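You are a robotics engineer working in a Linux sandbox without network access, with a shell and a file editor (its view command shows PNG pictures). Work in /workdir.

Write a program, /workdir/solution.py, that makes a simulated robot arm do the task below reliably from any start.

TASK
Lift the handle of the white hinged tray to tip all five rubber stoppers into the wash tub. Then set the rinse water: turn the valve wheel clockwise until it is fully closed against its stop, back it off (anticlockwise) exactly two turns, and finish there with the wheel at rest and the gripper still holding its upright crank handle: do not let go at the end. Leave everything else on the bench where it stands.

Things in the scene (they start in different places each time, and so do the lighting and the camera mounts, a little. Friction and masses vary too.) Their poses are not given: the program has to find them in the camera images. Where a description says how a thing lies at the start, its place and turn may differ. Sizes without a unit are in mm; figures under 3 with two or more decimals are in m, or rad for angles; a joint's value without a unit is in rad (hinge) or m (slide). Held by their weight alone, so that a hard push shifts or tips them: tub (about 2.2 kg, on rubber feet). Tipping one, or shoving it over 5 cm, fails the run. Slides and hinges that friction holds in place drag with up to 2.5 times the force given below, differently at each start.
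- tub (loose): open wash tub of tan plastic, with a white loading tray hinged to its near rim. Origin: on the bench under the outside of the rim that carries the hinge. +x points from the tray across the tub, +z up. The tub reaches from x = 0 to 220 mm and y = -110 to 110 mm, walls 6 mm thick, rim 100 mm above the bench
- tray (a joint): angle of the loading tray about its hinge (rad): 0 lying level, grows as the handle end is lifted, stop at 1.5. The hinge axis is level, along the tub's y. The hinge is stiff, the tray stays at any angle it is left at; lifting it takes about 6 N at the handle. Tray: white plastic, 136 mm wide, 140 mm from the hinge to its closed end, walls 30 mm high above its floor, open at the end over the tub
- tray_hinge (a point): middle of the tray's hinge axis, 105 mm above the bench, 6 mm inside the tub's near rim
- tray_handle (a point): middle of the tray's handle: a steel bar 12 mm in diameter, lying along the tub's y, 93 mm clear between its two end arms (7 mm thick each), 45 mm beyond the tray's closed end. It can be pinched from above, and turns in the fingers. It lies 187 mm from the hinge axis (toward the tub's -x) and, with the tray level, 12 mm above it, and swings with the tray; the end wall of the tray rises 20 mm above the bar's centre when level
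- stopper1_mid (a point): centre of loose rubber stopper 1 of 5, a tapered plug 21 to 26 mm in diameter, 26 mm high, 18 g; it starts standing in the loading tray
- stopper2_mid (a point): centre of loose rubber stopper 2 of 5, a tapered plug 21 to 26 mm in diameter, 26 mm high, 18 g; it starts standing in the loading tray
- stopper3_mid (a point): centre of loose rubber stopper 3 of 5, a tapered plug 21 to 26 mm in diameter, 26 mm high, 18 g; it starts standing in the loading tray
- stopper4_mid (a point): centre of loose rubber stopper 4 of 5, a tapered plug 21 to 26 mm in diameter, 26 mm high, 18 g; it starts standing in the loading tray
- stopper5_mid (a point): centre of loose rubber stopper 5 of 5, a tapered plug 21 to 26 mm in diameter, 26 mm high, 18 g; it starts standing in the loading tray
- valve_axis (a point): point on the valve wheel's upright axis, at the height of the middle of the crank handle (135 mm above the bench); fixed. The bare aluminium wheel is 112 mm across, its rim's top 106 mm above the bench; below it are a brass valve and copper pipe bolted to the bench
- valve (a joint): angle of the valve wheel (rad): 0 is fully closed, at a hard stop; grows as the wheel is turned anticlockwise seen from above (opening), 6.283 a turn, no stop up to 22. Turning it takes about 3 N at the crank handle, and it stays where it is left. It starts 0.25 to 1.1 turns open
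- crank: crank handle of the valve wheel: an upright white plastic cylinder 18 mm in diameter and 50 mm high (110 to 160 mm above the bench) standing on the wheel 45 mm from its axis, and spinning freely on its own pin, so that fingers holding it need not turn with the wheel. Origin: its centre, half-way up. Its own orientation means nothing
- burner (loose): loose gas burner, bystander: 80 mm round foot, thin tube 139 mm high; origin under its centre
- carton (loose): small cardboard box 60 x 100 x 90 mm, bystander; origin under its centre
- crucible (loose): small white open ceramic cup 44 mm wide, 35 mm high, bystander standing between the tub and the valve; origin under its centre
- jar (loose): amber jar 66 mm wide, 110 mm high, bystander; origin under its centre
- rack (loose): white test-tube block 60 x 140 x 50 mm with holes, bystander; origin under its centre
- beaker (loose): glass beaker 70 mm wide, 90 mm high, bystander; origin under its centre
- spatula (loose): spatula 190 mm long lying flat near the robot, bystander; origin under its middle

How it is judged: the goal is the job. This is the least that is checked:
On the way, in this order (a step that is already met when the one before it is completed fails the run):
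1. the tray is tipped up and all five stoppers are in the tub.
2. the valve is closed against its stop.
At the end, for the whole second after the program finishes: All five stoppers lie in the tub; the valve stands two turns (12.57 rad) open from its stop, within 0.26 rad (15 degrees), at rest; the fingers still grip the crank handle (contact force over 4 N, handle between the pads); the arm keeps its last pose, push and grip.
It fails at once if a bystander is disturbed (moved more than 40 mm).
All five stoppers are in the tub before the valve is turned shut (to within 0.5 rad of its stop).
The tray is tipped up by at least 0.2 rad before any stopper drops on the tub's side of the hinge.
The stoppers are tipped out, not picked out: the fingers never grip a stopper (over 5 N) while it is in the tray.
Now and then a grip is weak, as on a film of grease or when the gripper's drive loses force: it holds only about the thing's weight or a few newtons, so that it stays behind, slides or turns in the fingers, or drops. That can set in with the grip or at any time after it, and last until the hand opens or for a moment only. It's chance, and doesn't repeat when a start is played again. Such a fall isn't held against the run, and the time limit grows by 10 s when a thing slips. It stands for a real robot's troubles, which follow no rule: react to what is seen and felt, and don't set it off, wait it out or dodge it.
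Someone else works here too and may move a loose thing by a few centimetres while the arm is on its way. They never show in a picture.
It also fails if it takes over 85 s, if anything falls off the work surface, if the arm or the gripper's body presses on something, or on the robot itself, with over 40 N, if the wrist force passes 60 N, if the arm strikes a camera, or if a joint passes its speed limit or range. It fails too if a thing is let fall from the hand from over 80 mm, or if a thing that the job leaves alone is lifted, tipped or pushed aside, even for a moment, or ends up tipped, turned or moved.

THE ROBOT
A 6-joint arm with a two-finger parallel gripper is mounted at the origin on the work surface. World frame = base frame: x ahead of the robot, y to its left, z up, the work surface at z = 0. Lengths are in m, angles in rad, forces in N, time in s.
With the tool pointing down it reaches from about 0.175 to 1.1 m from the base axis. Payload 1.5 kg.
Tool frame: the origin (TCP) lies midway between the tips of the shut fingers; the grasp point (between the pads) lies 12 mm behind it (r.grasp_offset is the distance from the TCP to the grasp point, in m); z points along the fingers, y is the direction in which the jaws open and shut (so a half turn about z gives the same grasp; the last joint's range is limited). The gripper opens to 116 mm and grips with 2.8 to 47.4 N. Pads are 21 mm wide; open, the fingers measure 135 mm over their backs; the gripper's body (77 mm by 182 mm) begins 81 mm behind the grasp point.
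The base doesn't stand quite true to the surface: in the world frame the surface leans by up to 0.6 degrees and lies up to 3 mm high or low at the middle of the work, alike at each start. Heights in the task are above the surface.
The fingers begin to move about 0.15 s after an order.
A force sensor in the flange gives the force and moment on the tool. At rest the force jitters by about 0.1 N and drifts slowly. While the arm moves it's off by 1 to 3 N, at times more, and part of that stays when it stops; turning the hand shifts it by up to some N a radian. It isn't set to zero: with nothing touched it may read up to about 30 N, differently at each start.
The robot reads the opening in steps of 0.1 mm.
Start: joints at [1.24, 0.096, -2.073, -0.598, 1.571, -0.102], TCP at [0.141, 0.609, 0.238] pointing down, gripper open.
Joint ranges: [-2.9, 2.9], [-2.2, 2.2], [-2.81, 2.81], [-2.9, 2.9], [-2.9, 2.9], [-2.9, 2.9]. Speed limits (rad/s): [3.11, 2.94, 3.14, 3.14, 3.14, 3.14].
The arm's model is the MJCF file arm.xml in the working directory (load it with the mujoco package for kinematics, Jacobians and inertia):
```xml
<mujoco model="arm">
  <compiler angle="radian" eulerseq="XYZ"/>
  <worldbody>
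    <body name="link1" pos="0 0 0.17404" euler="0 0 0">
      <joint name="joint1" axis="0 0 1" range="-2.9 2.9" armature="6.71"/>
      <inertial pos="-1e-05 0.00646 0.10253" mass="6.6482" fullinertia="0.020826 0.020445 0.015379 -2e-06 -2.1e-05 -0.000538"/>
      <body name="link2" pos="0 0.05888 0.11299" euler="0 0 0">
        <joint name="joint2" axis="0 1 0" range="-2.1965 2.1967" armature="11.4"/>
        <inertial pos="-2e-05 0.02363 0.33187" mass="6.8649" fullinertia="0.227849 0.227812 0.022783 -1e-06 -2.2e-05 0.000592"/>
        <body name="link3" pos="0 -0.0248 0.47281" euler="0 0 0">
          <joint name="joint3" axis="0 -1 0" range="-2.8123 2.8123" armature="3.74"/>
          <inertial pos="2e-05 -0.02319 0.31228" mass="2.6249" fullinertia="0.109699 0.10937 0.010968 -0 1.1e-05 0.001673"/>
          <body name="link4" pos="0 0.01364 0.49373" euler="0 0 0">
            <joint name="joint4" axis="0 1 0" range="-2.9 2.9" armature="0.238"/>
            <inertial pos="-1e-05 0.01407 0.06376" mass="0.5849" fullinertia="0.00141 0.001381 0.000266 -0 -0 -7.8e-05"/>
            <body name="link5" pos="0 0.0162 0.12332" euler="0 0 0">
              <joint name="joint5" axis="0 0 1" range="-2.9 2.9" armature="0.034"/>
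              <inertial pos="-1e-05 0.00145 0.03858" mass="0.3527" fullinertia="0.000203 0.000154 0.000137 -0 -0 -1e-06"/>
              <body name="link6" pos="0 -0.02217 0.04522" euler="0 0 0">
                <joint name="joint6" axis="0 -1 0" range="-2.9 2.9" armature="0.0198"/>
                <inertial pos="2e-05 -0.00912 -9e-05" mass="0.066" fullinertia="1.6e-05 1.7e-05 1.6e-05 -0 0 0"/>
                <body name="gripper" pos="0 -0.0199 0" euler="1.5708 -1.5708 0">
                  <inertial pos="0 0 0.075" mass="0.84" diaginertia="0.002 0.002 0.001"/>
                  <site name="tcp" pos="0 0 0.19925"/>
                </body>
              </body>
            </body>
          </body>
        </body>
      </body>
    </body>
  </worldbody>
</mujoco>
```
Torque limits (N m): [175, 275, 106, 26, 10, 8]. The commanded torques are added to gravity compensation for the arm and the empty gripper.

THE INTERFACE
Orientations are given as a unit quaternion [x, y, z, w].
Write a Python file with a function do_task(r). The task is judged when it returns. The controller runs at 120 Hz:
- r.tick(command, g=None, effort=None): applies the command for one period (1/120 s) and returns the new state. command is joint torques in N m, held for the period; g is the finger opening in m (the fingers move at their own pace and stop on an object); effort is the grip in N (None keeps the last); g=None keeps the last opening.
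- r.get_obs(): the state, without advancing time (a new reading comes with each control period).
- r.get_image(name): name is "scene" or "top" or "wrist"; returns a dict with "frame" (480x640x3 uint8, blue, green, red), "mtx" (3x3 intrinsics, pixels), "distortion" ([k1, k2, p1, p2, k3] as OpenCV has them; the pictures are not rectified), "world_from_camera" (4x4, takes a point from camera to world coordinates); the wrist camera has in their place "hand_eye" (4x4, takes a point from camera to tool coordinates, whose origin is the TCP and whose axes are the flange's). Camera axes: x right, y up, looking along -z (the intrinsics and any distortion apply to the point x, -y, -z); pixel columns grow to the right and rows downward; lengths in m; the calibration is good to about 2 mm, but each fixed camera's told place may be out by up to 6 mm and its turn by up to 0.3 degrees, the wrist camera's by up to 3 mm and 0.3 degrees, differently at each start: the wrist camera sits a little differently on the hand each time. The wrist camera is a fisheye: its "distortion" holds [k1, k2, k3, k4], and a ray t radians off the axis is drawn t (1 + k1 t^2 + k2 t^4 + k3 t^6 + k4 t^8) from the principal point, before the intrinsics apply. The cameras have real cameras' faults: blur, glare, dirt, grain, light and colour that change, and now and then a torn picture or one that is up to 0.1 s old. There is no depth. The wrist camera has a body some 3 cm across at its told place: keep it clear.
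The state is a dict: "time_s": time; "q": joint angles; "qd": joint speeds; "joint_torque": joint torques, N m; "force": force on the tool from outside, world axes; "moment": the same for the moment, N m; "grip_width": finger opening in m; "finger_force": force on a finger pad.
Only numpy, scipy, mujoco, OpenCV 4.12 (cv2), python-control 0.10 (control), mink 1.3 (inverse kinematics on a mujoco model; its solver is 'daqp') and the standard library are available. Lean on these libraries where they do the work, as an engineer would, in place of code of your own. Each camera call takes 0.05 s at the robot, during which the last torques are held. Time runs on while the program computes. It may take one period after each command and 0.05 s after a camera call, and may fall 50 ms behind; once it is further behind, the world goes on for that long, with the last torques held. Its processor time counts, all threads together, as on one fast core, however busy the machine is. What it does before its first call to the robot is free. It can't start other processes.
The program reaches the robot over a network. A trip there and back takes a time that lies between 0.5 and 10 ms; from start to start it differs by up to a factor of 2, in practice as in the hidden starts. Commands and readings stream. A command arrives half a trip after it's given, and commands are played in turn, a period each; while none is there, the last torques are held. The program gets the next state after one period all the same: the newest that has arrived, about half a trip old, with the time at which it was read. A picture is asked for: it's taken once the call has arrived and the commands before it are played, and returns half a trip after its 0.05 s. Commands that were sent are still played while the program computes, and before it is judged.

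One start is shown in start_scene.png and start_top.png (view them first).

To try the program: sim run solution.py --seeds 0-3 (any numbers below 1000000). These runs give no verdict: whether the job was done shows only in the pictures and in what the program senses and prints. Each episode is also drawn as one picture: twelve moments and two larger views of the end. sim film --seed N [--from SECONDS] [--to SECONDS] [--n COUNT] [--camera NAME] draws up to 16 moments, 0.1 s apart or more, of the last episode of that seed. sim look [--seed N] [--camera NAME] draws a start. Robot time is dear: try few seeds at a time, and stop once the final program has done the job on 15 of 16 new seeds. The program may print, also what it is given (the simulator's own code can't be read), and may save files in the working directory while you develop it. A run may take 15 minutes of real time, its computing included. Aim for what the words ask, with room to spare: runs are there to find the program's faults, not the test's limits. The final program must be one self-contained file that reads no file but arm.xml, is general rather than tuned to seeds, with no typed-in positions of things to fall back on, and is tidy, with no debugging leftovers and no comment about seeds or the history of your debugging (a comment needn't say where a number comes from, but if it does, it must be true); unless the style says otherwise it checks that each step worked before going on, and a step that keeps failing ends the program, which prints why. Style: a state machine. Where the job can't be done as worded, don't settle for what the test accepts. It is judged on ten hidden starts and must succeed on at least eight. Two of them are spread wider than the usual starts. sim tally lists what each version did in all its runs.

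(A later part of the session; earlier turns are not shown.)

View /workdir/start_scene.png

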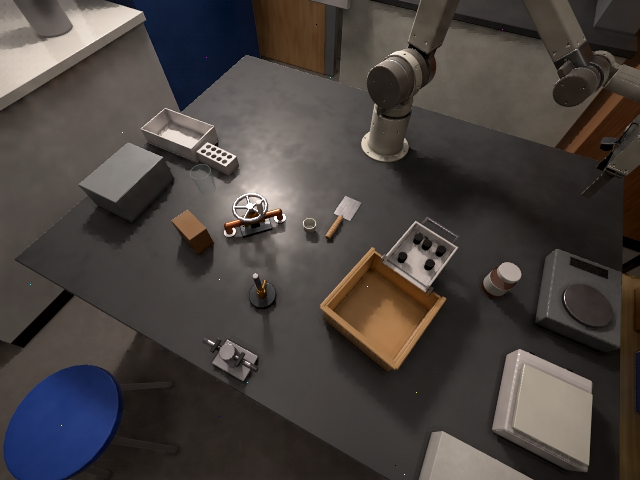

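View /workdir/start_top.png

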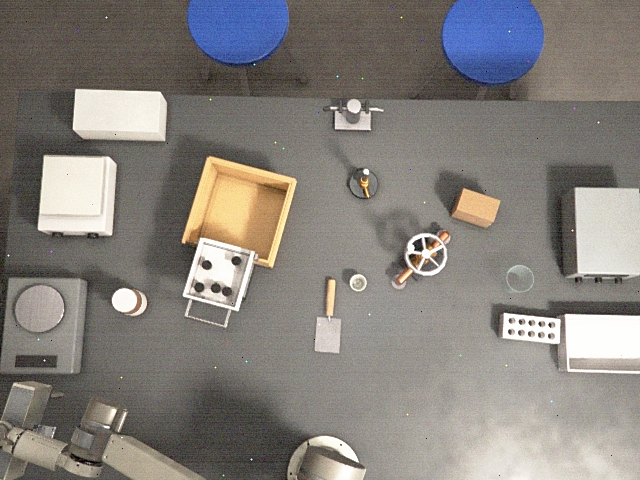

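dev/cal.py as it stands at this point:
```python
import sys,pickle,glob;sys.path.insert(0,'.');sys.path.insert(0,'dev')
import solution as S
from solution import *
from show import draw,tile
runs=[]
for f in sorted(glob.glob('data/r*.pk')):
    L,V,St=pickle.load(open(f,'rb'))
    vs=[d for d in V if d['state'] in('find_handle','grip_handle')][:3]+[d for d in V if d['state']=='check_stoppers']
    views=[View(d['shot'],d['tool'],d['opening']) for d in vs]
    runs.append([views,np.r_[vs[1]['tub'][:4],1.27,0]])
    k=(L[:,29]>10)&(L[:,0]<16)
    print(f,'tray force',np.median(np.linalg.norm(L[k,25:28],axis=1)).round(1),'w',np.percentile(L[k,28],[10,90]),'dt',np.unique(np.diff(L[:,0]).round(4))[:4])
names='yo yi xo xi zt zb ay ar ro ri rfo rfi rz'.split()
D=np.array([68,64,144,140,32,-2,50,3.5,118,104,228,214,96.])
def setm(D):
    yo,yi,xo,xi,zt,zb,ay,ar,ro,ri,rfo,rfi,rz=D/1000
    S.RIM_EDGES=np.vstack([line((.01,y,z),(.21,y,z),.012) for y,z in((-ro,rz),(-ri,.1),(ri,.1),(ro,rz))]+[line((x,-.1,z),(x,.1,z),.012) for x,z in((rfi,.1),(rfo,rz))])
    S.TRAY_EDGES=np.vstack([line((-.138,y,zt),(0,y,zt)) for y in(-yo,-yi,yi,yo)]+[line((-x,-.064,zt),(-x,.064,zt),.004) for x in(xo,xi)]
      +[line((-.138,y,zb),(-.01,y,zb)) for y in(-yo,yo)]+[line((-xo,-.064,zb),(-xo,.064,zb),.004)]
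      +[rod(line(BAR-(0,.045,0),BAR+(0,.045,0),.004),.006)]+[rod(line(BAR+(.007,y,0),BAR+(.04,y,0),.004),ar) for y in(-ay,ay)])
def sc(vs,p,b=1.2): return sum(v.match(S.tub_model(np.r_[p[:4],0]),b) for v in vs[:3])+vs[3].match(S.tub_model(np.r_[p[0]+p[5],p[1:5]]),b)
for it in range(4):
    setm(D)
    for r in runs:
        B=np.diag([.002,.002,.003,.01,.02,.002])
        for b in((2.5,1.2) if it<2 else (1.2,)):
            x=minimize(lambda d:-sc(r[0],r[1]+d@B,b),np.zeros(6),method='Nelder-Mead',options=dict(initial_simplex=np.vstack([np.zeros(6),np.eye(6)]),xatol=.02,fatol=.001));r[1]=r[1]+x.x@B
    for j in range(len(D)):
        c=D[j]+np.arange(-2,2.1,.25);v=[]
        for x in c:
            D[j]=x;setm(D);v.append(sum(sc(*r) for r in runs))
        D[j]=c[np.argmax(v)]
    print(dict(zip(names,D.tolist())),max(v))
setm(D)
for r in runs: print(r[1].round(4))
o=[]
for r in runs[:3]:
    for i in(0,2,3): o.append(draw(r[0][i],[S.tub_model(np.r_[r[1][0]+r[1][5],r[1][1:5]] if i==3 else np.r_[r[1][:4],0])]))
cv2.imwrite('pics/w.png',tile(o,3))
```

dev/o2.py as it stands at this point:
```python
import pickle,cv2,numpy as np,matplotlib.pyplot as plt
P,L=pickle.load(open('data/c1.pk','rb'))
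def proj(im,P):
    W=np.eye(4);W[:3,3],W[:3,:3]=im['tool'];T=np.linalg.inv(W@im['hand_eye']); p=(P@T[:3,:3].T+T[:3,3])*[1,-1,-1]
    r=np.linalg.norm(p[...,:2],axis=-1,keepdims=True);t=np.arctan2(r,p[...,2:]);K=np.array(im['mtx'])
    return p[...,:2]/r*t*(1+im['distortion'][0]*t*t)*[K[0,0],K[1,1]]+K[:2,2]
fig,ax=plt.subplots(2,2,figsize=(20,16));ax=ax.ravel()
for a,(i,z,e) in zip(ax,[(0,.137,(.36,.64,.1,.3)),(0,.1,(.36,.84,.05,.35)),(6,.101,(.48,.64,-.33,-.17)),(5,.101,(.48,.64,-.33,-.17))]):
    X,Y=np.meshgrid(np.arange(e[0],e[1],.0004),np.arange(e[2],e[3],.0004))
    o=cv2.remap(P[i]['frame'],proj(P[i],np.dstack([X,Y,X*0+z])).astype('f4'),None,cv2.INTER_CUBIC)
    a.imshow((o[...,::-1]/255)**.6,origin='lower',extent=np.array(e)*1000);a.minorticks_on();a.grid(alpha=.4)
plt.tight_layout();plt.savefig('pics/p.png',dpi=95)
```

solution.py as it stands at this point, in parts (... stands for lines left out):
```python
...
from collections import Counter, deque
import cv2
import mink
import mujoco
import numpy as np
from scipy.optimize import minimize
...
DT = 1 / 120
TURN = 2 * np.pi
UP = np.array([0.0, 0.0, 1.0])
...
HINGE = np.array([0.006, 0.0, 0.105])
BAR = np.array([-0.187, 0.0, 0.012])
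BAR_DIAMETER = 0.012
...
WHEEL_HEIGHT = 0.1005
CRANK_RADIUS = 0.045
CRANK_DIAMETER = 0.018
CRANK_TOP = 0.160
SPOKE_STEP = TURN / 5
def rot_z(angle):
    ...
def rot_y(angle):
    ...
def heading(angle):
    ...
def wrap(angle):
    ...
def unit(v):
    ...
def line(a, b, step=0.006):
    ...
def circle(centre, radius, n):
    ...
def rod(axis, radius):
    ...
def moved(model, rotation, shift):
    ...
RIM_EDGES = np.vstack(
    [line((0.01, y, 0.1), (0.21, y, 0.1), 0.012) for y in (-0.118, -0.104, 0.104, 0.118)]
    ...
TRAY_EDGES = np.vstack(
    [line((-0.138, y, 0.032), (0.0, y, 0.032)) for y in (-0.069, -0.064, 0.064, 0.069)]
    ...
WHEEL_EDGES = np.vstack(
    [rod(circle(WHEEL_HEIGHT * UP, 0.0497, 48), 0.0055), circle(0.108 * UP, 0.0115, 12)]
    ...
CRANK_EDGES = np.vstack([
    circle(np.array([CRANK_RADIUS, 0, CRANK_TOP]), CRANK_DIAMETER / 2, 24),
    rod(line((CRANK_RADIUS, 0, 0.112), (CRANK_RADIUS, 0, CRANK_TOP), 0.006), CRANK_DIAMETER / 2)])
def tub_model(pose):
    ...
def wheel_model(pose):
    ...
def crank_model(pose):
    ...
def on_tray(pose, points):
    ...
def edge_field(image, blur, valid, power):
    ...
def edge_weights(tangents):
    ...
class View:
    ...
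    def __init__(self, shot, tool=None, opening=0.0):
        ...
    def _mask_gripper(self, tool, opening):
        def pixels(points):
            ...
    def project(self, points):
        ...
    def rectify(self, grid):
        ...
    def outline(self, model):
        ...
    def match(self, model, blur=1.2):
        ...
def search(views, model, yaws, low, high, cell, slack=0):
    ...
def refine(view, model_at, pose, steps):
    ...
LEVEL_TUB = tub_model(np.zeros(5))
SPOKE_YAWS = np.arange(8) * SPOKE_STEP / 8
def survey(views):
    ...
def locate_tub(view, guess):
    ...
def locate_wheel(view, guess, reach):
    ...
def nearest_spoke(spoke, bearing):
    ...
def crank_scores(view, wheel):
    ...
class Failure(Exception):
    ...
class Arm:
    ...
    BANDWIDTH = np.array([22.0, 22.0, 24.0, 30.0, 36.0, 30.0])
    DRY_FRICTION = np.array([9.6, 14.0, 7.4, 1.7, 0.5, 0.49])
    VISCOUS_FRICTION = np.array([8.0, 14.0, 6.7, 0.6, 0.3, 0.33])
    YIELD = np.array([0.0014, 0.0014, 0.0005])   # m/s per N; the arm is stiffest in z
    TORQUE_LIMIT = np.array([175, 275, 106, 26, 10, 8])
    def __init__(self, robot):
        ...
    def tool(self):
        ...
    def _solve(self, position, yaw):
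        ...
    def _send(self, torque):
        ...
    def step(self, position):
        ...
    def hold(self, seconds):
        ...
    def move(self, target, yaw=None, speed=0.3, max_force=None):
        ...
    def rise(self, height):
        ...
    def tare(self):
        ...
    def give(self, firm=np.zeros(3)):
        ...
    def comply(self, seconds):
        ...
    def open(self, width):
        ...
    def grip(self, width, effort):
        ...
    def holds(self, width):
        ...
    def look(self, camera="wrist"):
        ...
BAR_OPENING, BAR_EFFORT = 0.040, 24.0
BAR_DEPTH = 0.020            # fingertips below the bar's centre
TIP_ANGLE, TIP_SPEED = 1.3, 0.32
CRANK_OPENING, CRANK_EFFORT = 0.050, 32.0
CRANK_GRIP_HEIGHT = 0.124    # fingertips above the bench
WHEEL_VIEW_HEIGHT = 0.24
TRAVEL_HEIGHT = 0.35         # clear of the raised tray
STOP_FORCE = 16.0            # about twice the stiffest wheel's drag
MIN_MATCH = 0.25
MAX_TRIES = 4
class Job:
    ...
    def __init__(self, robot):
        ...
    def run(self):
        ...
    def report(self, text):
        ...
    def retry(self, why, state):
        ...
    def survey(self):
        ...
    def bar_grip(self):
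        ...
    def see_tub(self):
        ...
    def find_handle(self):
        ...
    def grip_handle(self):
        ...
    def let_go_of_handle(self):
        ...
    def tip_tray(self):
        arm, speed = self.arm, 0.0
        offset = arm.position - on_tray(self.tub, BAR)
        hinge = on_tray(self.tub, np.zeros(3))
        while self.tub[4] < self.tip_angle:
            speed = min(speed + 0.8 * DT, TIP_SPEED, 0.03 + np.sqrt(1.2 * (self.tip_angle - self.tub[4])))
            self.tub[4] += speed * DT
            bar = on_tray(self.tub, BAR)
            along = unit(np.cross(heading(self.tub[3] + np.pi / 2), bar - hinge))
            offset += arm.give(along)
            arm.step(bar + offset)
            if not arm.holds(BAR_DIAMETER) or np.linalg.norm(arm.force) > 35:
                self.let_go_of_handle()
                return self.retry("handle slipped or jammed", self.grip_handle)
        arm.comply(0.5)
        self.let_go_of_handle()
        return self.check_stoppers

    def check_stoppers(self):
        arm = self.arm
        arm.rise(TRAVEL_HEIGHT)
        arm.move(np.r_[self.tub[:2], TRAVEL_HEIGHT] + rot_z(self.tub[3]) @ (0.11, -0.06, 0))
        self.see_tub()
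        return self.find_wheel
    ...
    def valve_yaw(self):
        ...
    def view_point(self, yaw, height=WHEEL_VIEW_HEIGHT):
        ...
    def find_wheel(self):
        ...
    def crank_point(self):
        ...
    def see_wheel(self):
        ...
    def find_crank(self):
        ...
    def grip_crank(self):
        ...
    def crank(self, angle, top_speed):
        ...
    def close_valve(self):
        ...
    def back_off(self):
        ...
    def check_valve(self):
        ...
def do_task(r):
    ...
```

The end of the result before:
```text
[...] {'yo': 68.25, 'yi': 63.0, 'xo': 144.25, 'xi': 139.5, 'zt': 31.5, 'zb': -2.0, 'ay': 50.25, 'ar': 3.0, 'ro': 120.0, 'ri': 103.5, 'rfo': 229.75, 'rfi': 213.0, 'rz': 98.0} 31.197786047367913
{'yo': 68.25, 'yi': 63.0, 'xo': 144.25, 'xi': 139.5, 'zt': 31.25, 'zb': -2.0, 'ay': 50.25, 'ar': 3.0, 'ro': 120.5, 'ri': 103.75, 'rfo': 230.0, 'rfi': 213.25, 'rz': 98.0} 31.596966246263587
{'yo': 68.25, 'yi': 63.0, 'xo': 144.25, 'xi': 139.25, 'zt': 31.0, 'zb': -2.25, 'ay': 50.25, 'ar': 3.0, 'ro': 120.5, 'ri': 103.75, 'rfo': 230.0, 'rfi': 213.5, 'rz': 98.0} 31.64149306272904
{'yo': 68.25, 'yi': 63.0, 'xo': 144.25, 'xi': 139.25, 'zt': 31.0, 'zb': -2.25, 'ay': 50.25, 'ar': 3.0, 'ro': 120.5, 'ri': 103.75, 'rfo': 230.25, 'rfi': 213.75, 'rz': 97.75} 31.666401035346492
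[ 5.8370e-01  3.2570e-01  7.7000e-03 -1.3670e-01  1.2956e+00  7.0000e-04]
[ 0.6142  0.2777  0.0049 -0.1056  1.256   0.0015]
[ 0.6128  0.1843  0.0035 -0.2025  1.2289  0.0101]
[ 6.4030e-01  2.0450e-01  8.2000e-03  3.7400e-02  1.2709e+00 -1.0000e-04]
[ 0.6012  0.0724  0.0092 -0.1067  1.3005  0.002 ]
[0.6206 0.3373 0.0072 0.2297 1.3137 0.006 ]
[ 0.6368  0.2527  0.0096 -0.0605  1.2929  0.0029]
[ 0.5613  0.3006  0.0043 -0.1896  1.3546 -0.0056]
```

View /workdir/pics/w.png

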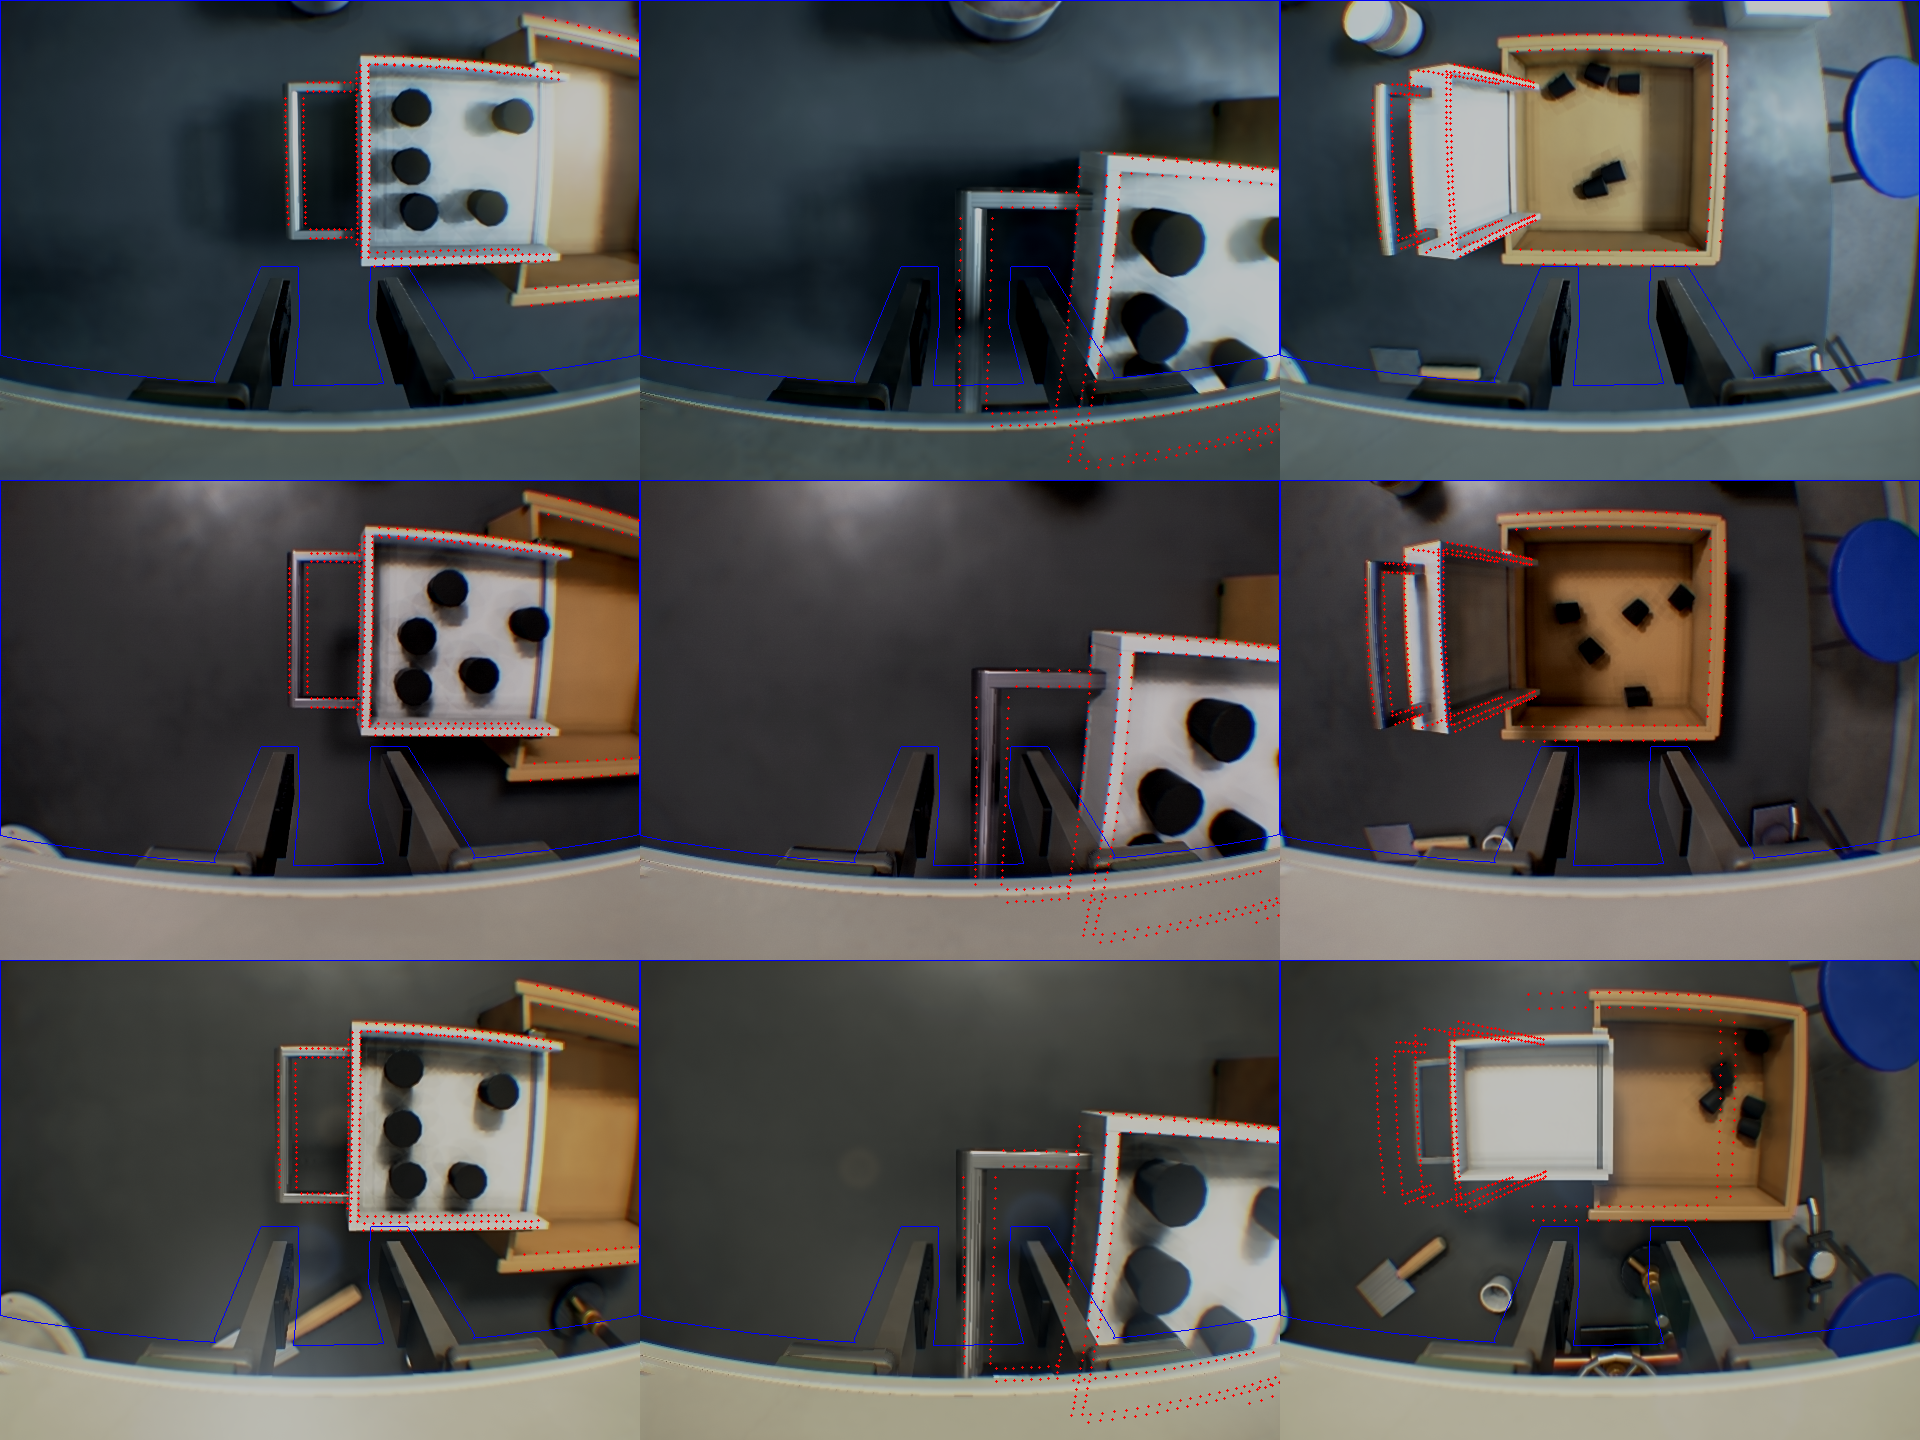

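```bash
cd /workdir; sim film --seed 2 --from 7 --to 14 --n 16; sim tally; python - <<'E'
import pickle,glob,numpy as np,matplotlib.pyplot as plt
fig,ax=plt.subplots(4,4,figsize=(20,13));ax=ax.ravel()
for i,f in enumerate(sorted(glob.glob('data/r*.pk'))):
    L,V,S=pickle.load(open(f,'rb'))
    t0=[t for t,n in S if n=='tip_tray'][0];k=(L[:,0]>t0-.6)&(L[:,0]<t0+5)
    tub=[d for d in V if d['state']=='check_stoppers'][0]['tub'];c,s=np.cos(tub[3]),np.sin(tub[3])
    F=L[k,25:28];P=L[k,33:36]-tub[:3];P=np.c_[P[:,0]*c+P[:,1]*s,P[:,2]];P=P-P[60]+[-.187,.012];F=-np.c_[F[:,0]*c+F[:,1]*s,F[:,2]]
    R=np.linalg.norm(P,axis=1);u=P/R[:,None];T=np.c_[u[:,1],-u[:,0]]
    ax[2*i].plot(L[k,0]-t0,(F*T).sum(1),L[k,0]-t0,(F*u).sum(1));ax[2*i].set_title(f);ax[2*i].grid();ax[2*i+1].plot(L[k,0]-t0,R*1e3);ax[2*i+1].grid()
plt.tight_layout();plt.savefig('pics/p.png',dpi=90)
E
```

View /workdir/pics/p.png

```text
picture: /workdir/pics/part_0_2.png
version 1, dev/cap0.py: 24 runs, on seeds 0-23; peak wrist force 0 N, highest fall 0 mm, largest shift of a thing to be left alone 0 mm
version 2, dev/cap1.py: 1 runs, on seeds 3; peak wrist force 1 N, highest fall 0 mm, largest shift of a thing to be left alone 0 mm
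version 3, dev/logged.py: 1 runs, on seeds 3; peak wrist force 21 N, highest fall 105 mm, largest shift of a thing to be left alone 0 mm
version 4, dev/logged.py: 7 runs, on seeds 0-2,4-7; peak wrist force 27 N, highest fall 178 mm, largest shift of a thing to be left alone 0 mm
The program as it stands hasn't run.
```

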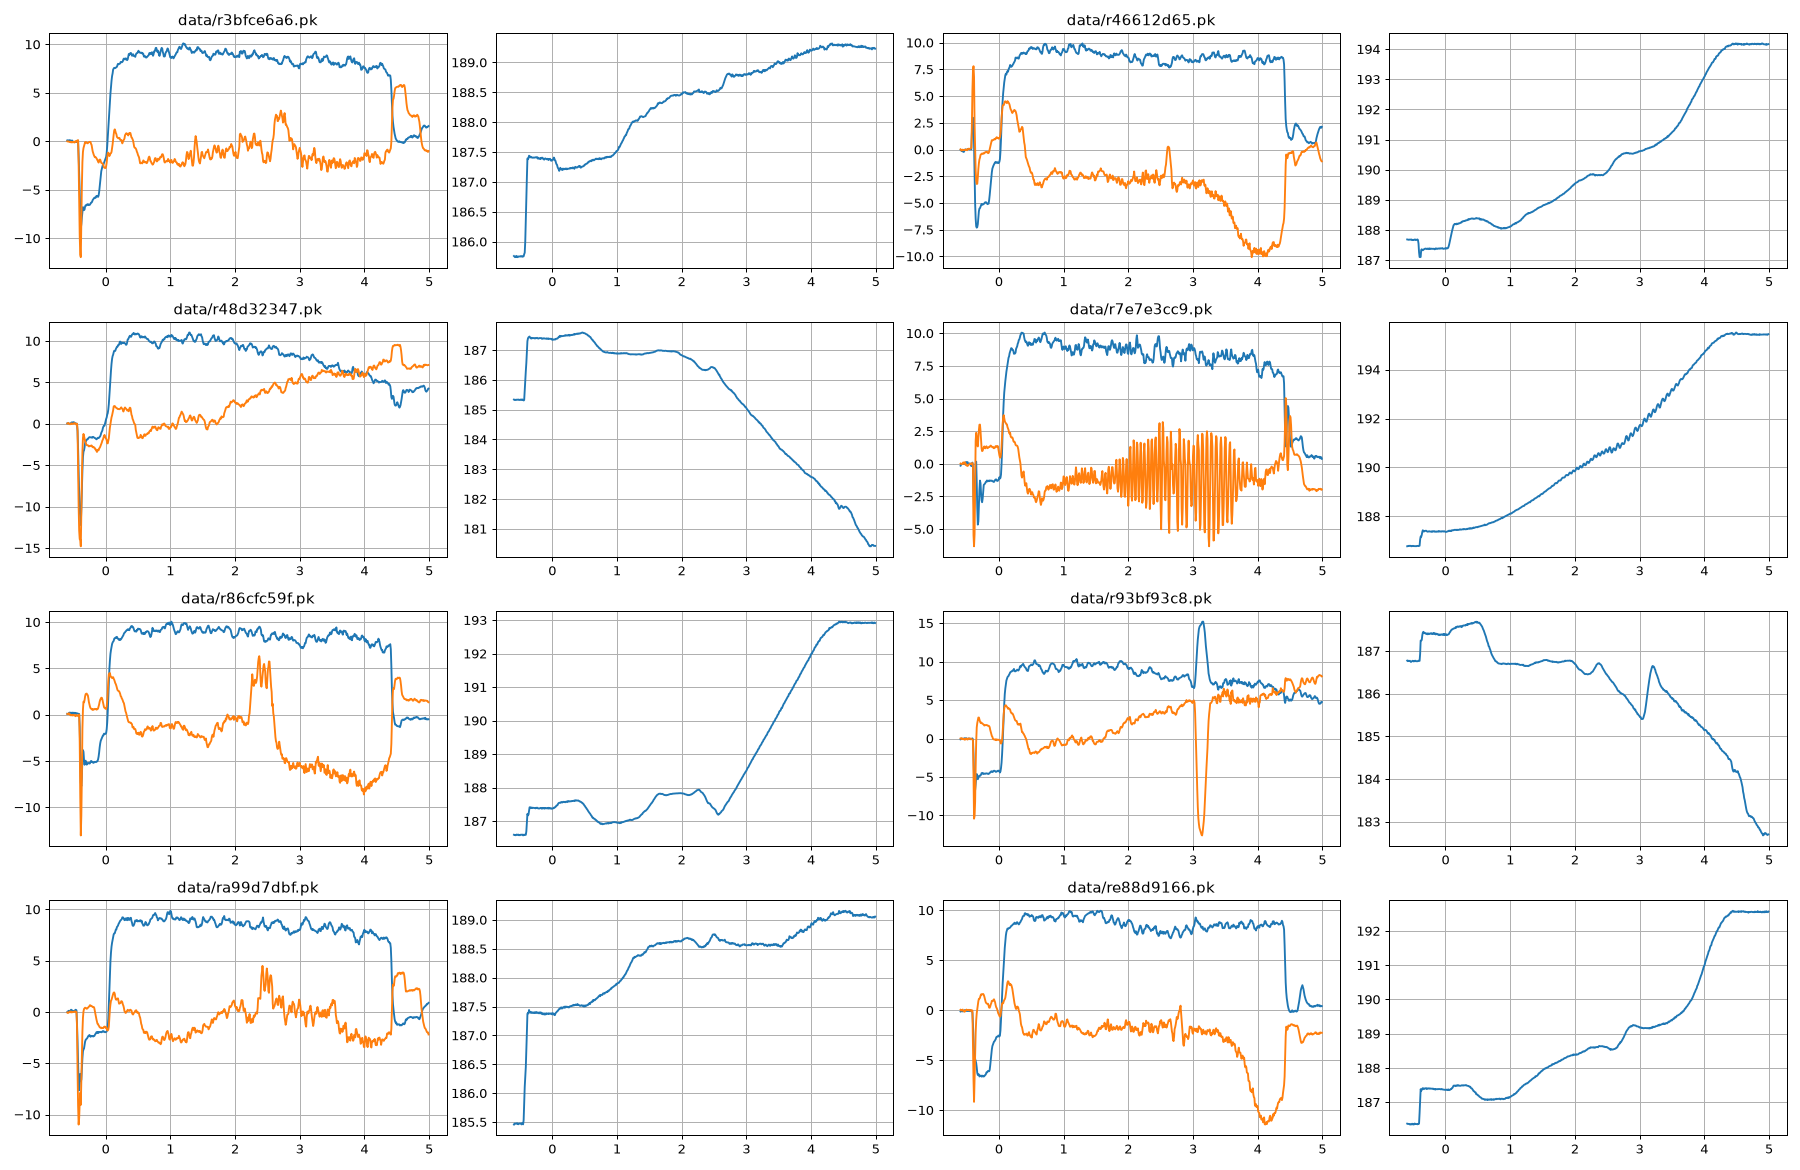

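View /workdir/pics/part_0_2.png

View /workdir/pics/film_29_1.png

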